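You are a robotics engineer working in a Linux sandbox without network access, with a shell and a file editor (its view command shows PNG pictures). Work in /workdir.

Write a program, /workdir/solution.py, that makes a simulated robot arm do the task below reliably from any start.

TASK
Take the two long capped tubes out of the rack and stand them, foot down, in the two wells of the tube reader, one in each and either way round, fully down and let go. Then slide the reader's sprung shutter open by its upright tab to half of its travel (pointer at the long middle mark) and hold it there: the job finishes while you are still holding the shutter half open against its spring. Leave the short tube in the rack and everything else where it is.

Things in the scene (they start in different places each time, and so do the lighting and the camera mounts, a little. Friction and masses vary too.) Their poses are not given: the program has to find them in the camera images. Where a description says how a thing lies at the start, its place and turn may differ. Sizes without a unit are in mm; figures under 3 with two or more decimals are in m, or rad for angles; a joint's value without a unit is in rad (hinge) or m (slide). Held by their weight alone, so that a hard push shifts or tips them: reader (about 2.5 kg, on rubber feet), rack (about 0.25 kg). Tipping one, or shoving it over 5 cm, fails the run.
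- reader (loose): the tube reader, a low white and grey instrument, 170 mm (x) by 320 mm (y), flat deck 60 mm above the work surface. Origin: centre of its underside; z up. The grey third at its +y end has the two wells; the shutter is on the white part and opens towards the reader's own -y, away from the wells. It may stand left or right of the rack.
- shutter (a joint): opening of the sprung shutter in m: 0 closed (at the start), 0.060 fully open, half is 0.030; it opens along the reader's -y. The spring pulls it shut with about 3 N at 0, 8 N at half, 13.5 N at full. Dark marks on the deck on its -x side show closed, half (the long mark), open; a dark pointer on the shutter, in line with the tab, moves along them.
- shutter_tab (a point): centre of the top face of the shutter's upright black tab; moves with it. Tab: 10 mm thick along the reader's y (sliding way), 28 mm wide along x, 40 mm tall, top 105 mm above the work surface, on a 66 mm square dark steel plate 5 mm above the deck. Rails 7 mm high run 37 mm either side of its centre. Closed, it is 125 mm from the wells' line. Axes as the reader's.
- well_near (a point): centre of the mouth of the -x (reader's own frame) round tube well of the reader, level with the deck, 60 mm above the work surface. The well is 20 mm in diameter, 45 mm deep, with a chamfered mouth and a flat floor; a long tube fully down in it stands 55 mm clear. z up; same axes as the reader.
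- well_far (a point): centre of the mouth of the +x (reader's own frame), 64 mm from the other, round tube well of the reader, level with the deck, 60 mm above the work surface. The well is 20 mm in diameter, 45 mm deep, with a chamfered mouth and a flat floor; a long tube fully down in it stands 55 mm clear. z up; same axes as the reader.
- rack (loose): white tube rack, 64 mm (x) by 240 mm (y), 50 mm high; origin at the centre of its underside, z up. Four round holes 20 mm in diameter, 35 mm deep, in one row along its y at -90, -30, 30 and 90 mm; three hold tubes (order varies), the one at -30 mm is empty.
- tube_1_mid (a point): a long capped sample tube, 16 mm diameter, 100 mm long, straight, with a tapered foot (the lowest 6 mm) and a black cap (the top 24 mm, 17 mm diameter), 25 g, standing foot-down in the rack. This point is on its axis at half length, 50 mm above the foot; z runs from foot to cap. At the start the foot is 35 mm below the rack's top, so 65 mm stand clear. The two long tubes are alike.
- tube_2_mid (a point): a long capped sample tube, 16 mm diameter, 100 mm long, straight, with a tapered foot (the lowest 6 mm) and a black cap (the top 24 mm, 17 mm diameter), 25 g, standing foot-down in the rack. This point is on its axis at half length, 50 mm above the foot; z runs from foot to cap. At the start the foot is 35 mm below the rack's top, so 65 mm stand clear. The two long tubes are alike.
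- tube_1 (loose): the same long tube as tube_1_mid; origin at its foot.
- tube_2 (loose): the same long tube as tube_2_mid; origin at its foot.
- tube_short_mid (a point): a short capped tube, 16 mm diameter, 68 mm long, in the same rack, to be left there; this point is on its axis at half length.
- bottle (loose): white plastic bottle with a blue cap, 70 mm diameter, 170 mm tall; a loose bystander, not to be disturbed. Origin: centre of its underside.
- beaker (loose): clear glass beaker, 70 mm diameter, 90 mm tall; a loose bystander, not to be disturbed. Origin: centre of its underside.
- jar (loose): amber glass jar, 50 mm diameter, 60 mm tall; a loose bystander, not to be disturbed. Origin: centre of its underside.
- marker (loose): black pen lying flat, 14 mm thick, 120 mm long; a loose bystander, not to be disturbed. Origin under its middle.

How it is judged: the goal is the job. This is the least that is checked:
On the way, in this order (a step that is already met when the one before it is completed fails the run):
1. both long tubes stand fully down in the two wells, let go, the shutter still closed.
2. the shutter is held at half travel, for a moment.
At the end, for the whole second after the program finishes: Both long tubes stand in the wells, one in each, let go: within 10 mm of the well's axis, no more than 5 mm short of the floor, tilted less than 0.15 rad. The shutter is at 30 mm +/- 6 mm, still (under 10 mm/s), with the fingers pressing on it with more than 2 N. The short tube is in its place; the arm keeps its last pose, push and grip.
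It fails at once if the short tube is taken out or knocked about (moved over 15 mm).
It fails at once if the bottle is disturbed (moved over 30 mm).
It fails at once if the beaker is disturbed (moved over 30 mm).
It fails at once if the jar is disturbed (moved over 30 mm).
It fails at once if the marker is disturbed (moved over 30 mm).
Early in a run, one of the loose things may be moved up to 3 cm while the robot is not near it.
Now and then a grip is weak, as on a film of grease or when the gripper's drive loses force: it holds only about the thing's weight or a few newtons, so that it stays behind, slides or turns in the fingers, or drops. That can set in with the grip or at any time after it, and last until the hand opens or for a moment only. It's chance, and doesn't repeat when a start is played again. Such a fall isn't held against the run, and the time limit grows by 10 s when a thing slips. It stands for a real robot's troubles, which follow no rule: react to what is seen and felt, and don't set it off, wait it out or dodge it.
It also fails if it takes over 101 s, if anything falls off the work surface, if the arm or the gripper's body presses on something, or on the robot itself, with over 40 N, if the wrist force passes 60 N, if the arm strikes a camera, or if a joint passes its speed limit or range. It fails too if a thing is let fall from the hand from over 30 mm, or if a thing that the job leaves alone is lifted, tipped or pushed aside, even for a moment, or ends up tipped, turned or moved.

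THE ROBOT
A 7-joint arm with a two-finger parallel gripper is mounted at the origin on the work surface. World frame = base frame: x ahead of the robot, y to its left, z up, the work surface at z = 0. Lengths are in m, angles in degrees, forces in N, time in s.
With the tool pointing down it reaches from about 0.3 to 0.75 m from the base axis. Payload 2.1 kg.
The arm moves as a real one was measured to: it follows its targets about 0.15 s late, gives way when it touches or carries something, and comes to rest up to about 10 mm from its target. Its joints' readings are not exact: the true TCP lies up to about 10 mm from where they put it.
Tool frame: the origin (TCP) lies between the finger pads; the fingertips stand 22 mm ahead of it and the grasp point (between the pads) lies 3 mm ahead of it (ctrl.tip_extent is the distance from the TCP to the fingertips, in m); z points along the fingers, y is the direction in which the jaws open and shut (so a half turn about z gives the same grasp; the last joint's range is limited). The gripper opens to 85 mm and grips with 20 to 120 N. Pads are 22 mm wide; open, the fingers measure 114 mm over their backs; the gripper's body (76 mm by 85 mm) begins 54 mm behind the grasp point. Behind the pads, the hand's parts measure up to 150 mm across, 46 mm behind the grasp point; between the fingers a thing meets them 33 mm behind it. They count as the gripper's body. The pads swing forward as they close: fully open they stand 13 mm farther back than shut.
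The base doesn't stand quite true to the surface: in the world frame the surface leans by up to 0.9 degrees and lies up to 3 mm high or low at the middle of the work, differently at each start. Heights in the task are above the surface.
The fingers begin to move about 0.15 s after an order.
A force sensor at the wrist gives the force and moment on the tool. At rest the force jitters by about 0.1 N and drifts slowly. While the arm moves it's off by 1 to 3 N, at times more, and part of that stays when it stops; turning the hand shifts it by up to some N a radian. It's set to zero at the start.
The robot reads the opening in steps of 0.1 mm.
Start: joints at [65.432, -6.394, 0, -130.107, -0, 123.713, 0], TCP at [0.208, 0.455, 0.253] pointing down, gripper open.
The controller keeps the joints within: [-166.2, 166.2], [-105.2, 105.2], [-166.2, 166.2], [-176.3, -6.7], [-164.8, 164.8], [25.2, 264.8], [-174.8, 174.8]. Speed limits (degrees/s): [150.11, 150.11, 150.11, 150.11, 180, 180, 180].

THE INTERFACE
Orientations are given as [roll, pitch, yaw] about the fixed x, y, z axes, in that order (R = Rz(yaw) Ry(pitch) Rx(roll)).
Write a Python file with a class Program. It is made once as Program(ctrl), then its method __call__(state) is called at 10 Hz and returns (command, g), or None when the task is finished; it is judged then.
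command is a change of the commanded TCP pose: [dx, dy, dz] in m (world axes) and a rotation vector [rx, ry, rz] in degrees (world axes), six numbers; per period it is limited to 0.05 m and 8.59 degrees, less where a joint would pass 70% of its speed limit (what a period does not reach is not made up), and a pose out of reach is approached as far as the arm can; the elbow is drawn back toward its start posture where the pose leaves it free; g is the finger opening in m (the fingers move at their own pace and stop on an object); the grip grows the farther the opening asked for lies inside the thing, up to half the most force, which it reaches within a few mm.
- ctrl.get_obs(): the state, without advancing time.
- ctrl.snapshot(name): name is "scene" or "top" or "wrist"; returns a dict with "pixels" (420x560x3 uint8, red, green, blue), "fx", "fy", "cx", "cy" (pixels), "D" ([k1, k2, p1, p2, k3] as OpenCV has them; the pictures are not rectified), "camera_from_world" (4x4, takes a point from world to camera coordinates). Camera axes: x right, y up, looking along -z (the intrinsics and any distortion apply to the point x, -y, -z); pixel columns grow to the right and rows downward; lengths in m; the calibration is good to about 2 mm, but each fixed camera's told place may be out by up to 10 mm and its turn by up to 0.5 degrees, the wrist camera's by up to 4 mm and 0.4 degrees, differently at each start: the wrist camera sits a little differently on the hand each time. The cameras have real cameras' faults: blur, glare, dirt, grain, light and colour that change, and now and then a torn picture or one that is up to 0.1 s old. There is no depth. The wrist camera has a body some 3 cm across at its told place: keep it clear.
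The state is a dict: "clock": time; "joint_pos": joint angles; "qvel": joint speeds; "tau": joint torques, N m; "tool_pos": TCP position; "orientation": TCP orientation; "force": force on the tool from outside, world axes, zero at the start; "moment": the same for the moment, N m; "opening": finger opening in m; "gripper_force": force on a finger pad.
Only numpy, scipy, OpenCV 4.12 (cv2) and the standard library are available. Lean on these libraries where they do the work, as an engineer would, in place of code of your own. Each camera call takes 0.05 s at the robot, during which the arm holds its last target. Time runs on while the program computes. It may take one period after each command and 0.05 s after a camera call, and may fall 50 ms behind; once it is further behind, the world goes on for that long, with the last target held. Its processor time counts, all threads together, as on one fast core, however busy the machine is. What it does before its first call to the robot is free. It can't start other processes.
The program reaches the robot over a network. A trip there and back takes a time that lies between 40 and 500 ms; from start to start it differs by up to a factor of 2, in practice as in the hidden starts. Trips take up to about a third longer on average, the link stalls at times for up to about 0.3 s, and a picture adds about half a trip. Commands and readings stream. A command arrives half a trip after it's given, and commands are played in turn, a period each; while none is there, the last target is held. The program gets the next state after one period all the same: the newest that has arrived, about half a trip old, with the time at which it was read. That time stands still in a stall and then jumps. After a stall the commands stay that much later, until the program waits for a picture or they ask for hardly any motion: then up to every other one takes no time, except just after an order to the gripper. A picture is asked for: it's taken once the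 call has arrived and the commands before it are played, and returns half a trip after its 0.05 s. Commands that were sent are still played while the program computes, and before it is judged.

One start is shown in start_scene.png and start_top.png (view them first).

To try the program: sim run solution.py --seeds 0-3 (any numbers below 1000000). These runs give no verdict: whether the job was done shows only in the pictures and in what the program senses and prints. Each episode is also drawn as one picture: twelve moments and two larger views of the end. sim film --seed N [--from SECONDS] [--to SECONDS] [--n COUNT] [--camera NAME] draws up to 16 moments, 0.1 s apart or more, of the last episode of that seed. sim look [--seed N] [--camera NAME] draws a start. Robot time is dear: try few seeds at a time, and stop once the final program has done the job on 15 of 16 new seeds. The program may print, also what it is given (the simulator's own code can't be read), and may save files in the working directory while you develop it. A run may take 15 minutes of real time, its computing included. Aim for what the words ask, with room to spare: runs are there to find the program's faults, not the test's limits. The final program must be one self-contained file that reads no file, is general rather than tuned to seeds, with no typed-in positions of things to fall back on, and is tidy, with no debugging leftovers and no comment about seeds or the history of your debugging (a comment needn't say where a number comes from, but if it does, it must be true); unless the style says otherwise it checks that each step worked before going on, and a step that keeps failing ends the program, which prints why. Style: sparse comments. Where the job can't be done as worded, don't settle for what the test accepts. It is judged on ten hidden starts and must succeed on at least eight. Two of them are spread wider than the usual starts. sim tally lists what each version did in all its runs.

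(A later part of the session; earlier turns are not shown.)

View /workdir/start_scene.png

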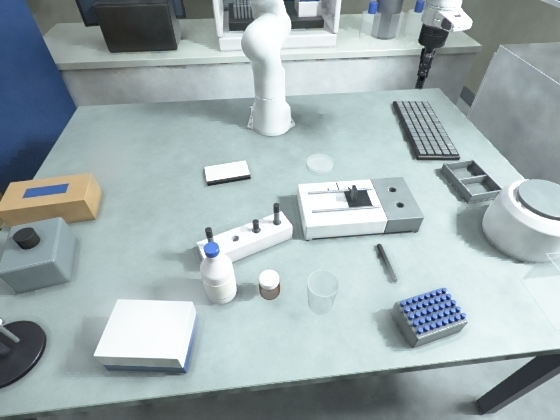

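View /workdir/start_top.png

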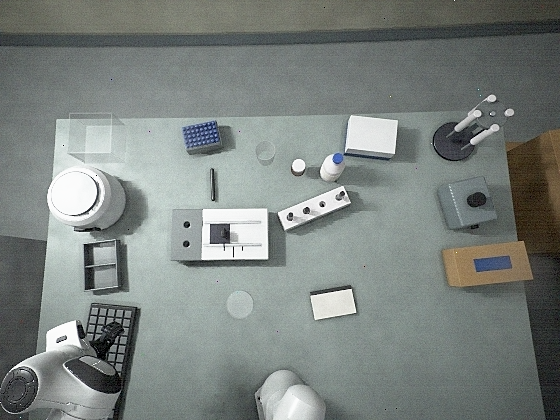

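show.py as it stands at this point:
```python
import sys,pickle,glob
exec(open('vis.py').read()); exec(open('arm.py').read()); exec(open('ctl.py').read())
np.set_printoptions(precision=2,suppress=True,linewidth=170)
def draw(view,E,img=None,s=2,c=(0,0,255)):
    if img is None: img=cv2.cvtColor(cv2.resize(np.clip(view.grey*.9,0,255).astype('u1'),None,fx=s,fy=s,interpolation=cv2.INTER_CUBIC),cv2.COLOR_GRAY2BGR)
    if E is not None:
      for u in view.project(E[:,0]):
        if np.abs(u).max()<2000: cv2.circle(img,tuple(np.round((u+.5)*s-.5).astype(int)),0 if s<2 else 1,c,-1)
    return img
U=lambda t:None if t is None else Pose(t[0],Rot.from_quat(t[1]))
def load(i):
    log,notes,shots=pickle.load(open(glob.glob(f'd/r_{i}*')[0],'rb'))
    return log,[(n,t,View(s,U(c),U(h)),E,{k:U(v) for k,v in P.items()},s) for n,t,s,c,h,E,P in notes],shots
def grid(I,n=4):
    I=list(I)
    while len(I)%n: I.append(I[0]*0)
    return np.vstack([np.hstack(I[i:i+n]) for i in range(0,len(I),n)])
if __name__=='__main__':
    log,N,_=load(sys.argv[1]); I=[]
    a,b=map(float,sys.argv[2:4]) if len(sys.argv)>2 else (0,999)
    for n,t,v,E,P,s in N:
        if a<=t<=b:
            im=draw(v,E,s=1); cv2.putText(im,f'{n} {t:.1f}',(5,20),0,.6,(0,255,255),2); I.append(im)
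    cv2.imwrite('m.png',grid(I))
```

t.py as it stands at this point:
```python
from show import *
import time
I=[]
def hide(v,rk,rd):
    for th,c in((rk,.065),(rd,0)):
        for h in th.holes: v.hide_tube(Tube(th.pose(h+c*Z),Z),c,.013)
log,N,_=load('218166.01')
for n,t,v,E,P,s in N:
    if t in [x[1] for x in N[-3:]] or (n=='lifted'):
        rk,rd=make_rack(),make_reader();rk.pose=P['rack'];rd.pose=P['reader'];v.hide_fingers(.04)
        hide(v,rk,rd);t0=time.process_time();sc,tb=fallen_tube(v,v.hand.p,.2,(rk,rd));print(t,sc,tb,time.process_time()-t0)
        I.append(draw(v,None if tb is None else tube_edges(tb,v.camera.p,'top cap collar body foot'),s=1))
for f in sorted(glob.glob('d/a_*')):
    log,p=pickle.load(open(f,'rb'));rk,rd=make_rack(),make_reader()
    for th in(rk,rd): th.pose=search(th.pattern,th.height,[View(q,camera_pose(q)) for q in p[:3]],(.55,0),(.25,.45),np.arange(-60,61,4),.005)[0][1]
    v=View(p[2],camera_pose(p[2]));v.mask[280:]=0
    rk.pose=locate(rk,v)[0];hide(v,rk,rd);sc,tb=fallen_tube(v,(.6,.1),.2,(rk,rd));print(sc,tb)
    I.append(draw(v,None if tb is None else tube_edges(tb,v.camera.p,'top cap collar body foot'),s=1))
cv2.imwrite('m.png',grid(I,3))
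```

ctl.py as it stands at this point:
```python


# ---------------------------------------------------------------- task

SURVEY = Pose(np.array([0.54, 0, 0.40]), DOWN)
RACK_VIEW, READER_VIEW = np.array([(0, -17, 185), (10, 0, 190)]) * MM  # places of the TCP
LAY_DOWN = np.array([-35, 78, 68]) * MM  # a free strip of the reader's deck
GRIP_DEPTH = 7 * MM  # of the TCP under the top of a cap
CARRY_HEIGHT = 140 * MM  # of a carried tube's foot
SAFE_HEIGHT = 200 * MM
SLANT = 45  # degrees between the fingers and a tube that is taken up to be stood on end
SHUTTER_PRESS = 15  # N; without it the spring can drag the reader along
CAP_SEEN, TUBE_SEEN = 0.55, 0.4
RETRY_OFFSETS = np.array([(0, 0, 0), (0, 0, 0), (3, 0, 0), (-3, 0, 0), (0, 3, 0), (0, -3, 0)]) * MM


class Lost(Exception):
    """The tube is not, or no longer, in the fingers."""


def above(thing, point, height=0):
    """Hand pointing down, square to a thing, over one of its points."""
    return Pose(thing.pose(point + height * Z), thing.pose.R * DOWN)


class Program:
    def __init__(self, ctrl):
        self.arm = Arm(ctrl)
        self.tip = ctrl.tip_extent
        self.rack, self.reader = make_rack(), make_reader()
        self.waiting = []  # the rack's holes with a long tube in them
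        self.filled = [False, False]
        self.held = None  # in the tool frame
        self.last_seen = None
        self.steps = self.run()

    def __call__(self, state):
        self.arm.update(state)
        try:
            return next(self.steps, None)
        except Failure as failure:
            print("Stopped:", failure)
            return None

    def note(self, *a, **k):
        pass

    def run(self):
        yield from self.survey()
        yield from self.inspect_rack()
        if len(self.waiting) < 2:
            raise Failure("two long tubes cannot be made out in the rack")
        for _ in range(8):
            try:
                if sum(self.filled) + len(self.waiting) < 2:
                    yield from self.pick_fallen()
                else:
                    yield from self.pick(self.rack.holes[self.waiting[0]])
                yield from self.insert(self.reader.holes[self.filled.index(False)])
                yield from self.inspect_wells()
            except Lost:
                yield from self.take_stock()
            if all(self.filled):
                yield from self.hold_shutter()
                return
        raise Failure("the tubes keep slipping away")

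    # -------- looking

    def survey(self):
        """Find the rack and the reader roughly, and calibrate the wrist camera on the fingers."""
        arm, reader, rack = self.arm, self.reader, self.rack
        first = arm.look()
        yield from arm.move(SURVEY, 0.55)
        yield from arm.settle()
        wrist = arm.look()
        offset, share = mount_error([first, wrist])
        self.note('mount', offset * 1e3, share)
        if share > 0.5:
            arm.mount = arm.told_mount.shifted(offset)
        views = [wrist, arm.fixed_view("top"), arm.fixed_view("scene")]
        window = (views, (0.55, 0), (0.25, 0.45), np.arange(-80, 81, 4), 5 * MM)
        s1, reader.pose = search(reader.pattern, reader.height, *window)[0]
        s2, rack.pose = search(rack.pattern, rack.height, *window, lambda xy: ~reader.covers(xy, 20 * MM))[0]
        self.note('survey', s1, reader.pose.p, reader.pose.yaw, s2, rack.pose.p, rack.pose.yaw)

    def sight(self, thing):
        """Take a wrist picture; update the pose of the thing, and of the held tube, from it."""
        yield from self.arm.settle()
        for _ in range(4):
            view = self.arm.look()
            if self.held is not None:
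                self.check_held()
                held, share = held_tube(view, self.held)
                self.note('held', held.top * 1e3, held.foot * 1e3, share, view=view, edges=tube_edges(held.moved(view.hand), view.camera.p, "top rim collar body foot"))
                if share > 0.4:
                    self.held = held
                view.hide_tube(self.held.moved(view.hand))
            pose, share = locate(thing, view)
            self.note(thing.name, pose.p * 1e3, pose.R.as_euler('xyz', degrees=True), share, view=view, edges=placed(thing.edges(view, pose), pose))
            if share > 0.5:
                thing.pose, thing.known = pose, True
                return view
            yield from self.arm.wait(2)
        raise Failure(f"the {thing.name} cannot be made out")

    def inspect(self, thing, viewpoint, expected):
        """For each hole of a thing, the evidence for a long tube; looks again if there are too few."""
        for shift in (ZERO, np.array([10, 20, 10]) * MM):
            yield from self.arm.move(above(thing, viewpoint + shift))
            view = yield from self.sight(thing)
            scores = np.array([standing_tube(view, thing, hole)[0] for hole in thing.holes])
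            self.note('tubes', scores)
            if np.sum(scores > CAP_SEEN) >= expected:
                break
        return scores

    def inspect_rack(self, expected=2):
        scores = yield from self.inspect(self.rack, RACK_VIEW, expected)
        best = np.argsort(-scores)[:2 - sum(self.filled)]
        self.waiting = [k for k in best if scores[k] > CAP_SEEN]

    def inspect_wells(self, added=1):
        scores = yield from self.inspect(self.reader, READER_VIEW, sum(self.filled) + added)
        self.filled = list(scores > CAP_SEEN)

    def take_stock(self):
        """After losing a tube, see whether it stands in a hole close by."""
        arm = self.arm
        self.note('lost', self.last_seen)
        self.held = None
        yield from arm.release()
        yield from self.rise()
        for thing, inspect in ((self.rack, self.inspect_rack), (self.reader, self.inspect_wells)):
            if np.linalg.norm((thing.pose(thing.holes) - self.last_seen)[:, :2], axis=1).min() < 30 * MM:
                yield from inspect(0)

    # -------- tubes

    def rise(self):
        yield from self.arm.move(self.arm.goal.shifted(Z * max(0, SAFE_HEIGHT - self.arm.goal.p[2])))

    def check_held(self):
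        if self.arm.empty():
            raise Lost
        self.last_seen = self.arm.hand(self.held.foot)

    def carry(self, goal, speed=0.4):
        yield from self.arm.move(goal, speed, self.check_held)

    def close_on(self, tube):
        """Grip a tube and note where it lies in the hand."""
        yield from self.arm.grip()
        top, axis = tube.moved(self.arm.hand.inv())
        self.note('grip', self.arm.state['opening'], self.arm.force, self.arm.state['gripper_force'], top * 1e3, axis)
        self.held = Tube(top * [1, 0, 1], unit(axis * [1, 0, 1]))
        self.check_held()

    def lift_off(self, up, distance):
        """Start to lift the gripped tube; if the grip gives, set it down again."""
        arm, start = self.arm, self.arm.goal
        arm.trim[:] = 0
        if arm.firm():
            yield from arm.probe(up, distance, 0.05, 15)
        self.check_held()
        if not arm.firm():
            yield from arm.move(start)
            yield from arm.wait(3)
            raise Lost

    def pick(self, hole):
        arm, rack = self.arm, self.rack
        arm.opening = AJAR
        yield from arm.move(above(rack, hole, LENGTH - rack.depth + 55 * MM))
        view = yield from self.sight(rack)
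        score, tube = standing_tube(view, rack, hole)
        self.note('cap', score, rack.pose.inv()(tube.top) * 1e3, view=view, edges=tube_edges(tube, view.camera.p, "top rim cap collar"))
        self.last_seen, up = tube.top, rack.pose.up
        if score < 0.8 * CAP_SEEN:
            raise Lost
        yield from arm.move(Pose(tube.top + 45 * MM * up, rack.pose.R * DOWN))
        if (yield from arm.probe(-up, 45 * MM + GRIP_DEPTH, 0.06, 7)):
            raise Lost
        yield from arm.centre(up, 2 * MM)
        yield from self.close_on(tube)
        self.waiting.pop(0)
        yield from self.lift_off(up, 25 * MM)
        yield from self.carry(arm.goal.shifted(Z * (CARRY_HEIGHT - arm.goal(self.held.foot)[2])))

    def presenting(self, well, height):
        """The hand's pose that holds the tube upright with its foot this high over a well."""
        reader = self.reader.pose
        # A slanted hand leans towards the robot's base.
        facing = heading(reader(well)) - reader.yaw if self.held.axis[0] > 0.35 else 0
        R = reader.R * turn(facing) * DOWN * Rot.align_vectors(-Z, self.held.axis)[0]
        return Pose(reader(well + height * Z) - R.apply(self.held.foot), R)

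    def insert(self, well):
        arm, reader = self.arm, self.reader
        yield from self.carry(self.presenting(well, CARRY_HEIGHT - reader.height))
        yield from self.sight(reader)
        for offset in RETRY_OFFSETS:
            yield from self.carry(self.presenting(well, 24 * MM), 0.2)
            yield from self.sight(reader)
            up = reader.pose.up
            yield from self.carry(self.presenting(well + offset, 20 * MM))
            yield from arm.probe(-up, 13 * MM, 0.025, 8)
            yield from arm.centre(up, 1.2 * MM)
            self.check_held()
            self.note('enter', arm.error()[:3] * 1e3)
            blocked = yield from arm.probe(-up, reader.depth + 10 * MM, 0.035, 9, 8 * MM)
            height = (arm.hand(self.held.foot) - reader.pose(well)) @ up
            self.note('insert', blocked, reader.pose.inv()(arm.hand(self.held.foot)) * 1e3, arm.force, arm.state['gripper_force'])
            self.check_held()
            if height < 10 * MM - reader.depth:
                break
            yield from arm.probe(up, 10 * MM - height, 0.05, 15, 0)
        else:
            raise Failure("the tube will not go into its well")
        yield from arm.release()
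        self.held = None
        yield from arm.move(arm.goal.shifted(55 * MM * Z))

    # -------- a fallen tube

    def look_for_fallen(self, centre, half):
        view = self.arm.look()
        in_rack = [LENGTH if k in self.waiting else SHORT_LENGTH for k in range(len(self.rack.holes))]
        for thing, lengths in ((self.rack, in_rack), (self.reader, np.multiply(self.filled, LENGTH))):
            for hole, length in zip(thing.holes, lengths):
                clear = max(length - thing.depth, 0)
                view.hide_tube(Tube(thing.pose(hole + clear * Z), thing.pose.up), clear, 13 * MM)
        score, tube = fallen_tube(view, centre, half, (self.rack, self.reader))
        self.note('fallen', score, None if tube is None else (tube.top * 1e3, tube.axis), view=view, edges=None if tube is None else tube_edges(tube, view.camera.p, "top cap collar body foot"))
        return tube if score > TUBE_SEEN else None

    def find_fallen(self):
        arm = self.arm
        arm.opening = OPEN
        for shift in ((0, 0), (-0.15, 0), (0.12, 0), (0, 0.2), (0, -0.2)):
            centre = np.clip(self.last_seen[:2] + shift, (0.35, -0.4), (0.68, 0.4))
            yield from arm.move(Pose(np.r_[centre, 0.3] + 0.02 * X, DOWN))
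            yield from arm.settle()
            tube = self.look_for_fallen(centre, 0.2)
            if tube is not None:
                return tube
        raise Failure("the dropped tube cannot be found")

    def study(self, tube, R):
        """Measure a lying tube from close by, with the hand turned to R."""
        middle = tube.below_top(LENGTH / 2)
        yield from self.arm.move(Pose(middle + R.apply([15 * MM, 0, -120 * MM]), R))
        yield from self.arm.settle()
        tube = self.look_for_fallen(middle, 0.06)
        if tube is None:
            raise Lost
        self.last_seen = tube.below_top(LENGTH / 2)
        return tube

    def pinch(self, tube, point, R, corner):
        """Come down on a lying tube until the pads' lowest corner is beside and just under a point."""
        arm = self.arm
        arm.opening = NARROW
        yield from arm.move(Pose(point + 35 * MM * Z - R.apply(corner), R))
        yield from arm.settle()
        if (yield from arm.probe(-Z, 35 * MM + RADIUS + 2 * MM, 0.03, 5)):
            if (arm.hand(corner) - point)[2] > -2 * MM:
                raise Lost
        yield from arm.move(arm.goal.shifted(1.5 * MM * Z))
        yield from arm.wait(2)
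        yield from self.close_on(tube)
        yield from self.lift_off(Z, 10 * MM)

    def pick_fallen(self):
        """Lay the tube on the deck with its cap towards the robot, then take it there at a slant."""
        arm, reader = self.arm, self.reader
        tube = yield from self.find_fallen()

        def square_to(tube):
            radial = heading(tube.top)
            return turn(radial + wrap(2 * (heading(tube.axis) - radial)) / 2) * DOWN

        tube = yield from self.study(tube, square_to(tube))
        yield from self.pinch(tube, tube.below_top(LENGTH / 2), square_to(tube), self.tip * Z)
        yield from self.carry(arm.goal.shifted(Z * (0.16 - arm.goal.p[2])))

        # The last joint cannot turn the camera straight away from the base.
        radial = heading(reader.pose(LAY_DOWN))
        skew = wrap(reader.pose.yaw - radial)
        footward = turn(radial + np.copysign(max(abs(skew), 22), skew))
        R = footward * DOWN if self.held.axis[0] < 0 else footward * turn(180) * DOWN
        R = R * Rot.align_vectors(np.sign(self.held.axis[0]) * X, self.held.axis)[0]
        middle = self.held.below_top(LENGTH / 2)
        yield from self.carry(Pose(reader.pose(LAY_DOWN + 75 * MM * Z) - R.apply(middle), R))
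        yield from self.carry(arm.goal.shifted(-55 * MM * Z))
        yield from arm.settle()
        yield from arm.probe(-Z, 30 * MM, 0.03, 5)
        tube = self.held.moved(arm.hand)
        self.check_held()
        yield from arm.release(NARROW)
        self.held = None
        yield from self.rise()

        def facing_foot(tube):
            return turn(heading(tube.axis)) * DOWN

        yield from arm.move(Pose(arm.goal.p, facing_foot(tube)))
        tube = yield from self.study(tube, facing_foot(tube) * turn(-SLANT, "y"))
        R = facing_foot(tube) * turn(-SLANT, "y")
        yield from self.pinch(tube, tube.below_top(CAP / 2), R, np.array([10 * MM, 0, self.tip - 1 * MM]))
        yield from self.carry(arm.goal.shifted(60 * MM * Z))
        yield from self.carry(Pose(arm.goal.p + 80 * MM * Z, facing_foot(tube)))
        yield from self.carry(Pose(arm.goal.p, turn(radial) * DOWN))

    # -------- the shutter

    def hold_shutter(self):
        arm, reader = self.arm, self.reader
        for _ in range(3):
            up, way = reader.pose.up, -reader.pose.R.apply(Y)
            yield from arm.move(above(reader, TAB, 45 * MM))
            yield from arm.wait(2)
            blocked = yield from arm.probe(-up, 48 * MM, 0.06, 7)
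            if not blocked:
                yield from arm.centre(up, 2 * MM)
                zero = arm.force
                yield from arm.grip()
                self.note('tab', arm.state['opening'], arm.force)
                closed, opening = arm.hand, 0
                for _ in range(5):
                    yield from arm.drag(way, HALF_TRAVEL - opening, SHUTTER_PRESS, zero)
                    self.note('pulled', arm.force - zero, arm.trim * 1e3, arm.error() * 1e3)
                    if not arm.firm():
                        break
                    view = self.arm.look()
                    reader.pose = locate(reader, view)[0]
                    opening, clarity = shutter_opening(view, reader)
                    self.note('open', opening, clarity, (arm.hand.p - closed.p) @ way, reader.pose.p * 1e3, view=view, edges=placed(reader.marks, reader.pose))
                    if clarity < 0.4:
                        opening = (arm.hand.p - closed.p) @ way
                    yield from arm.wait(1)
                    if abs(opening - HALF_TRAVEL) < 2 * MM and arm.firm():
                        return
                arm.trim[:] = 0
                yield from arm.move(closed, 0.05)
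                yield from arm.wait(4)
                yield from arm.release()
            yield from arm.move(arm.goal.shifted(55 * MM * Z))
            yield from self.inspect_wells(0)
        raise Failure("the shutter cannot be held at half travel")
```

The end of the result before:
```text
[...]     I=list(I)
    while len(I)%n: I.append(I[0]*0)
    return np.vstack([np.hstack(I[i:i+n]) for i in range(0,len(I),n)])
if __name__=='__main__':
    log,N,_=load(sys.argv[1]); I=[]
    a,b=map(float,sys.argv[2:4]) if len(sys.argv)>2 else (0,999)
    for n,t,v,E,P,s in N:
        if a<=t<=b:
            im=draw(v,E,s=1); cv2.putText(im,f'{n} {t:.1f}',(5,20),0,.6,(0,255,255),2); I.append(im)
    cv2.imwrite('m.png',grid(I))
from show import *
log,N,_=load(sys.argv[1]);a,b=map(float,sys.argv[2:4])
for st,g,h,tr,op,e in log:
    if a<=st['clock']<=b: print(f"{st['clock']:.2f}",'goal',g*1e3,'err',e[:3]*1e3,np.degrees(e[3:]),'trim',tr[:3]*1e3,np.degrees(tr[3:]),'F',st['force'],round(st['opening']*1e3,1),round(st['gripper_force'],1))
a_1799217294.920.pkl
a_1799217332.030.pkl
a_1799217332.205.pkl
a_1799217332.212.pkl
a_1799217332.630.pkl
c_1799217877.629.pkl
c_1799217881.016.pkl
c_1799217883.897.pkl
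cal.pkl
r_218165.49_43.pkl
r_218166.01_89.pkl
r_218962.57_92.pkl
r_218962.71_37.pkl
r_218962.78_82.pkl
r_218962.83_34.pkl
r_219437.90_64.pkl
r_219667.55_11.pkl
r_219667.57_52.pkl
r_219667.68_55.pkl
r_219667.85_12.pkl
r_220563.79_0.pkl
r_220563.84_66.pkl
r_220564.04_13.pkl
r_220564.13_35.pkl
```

```bash
cd /workdir && cat > build.py <<'E'
import re
s=''.join(open(f).read() for f in('vis.py','arm.py','ctl.py'))
s=s.replace("    def note(self, *a, **k):\n        pass\n\n","")
s=re.sub(r"(?m)^ *self\.note\(.*\n","",s)
open('solution.py','w').write(s)
E
python3 build.py; python3 -m pyflakes solution.py 2>&1 | head
cat > t.py <<'E'
from show import *
I=[]
for i in ('220563.84','220564.13','220563.79'):
    log,N,_=load(i)
    for n,t,v,E,P,s in N:
        if n=='fallen':
            im=draw(v,E,s=1); cv2.putText(im,f'{i} {t:.1f}',(5,20),0,.6,(0,255,255),2); I.append(im)
print(len(I)); cv2.imwrite('m.png',grid(I))
E
python3 t.py
```

View /workdir/m.png

```text
solution.py:911:13: local variable 'blocked' is assigned to but never used
38
```

```text
read_image /workdir/m.png failed: ret.returncode=1, ret.stderr=b'convert: the picture is 2240x4200 pixels; each side may be at most 4096\n'
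```

```bash
cd /workdir && python3 -c "
import cv2
m=cv2.imread('m.png');cv2.imwrite('m.png',m[:2100]);cv2.imwrite('m2.png',m[2100:])"
```

View /workdir/m.png

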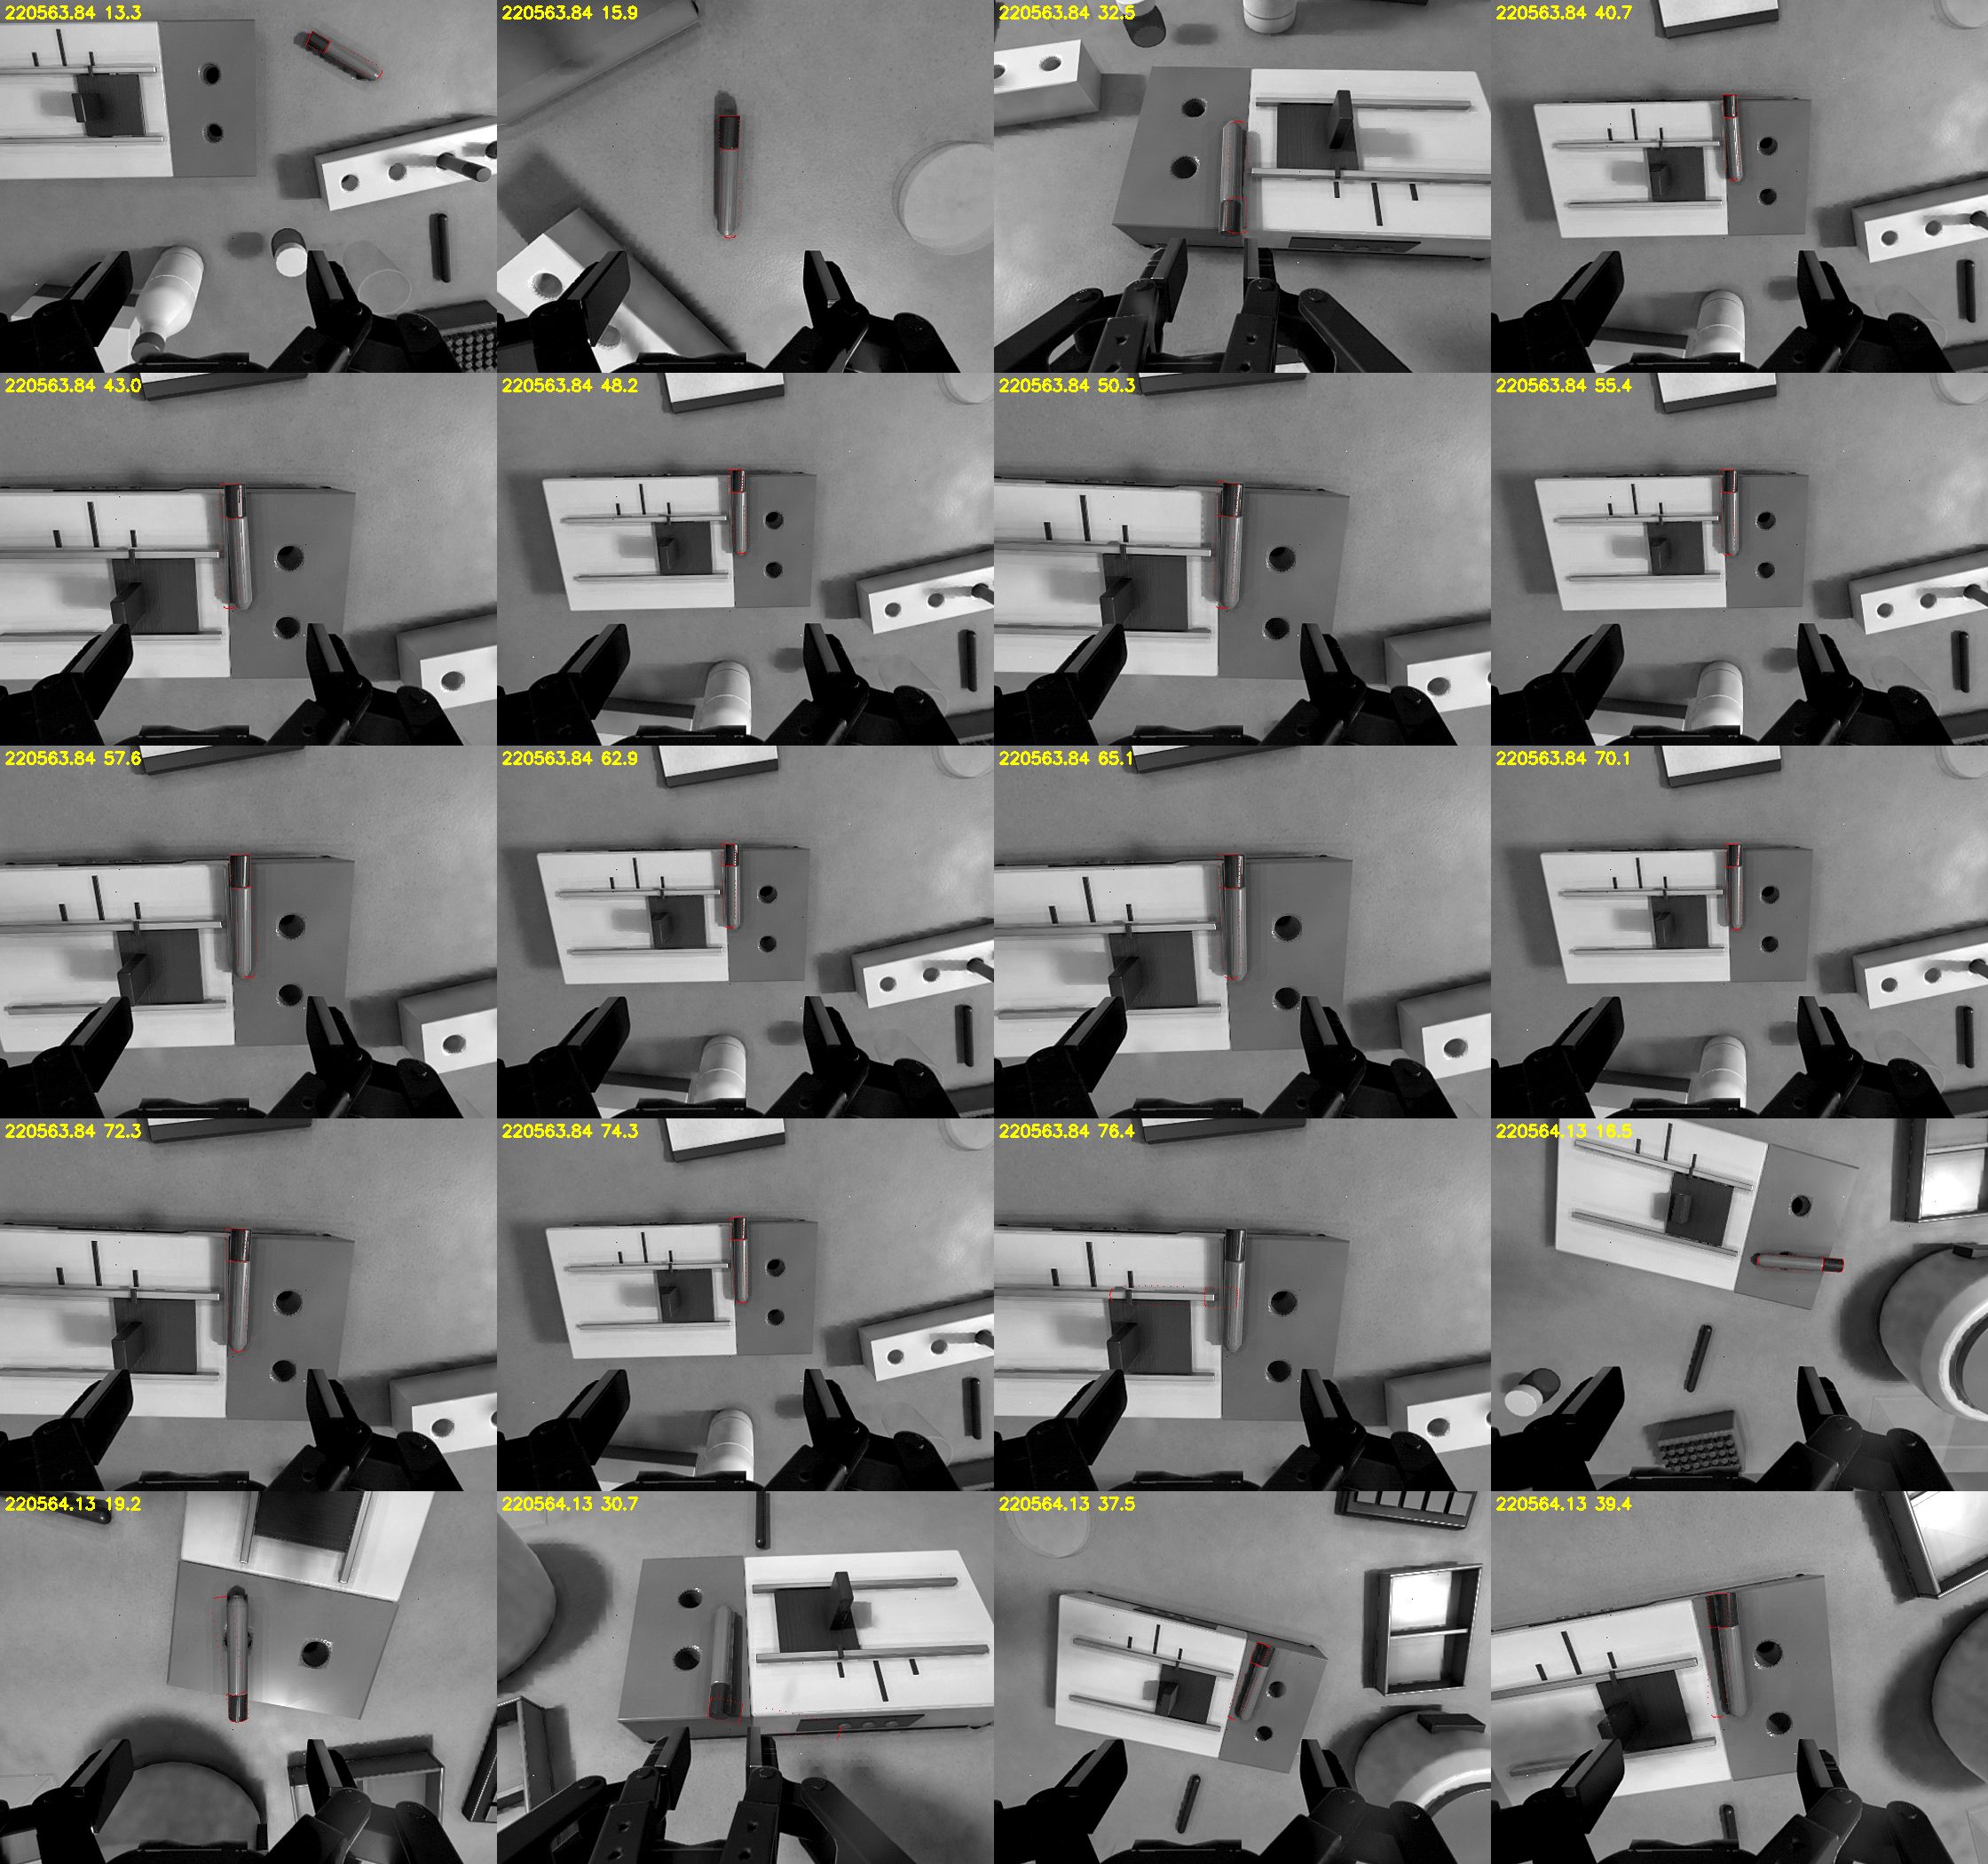

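```bash
cd /workdir && cat > t.py <<'E'
from show import *
I=[];seen=[]
for i in ('220563.84','220564.13','220563.79'):
    log,N,_=load(i)
    for n,t,v,E,P,s in N:
        if n=='fallen':
            c=v.project(E[:,0]).mean(0).astype(int) if E is not None else np.array([280,210])
            c=np.clip(c,100,[460,320])
            im=cv2.resize(s['pixels'][c[1]-100:c[1]+100,c[0]-100:c[0]+100,::-1],None,fx=1.3,fy=1.3); cv2.putText(im,f'{len(I)} {t:.1f}',(5,20),0,.5,(0,255,255),1); I.append(im)
print(len(I)); cv2.imwrite('m.png',grid(I,7))
E
python3 t.py
```

View /workdir/m.png

```text
38
```

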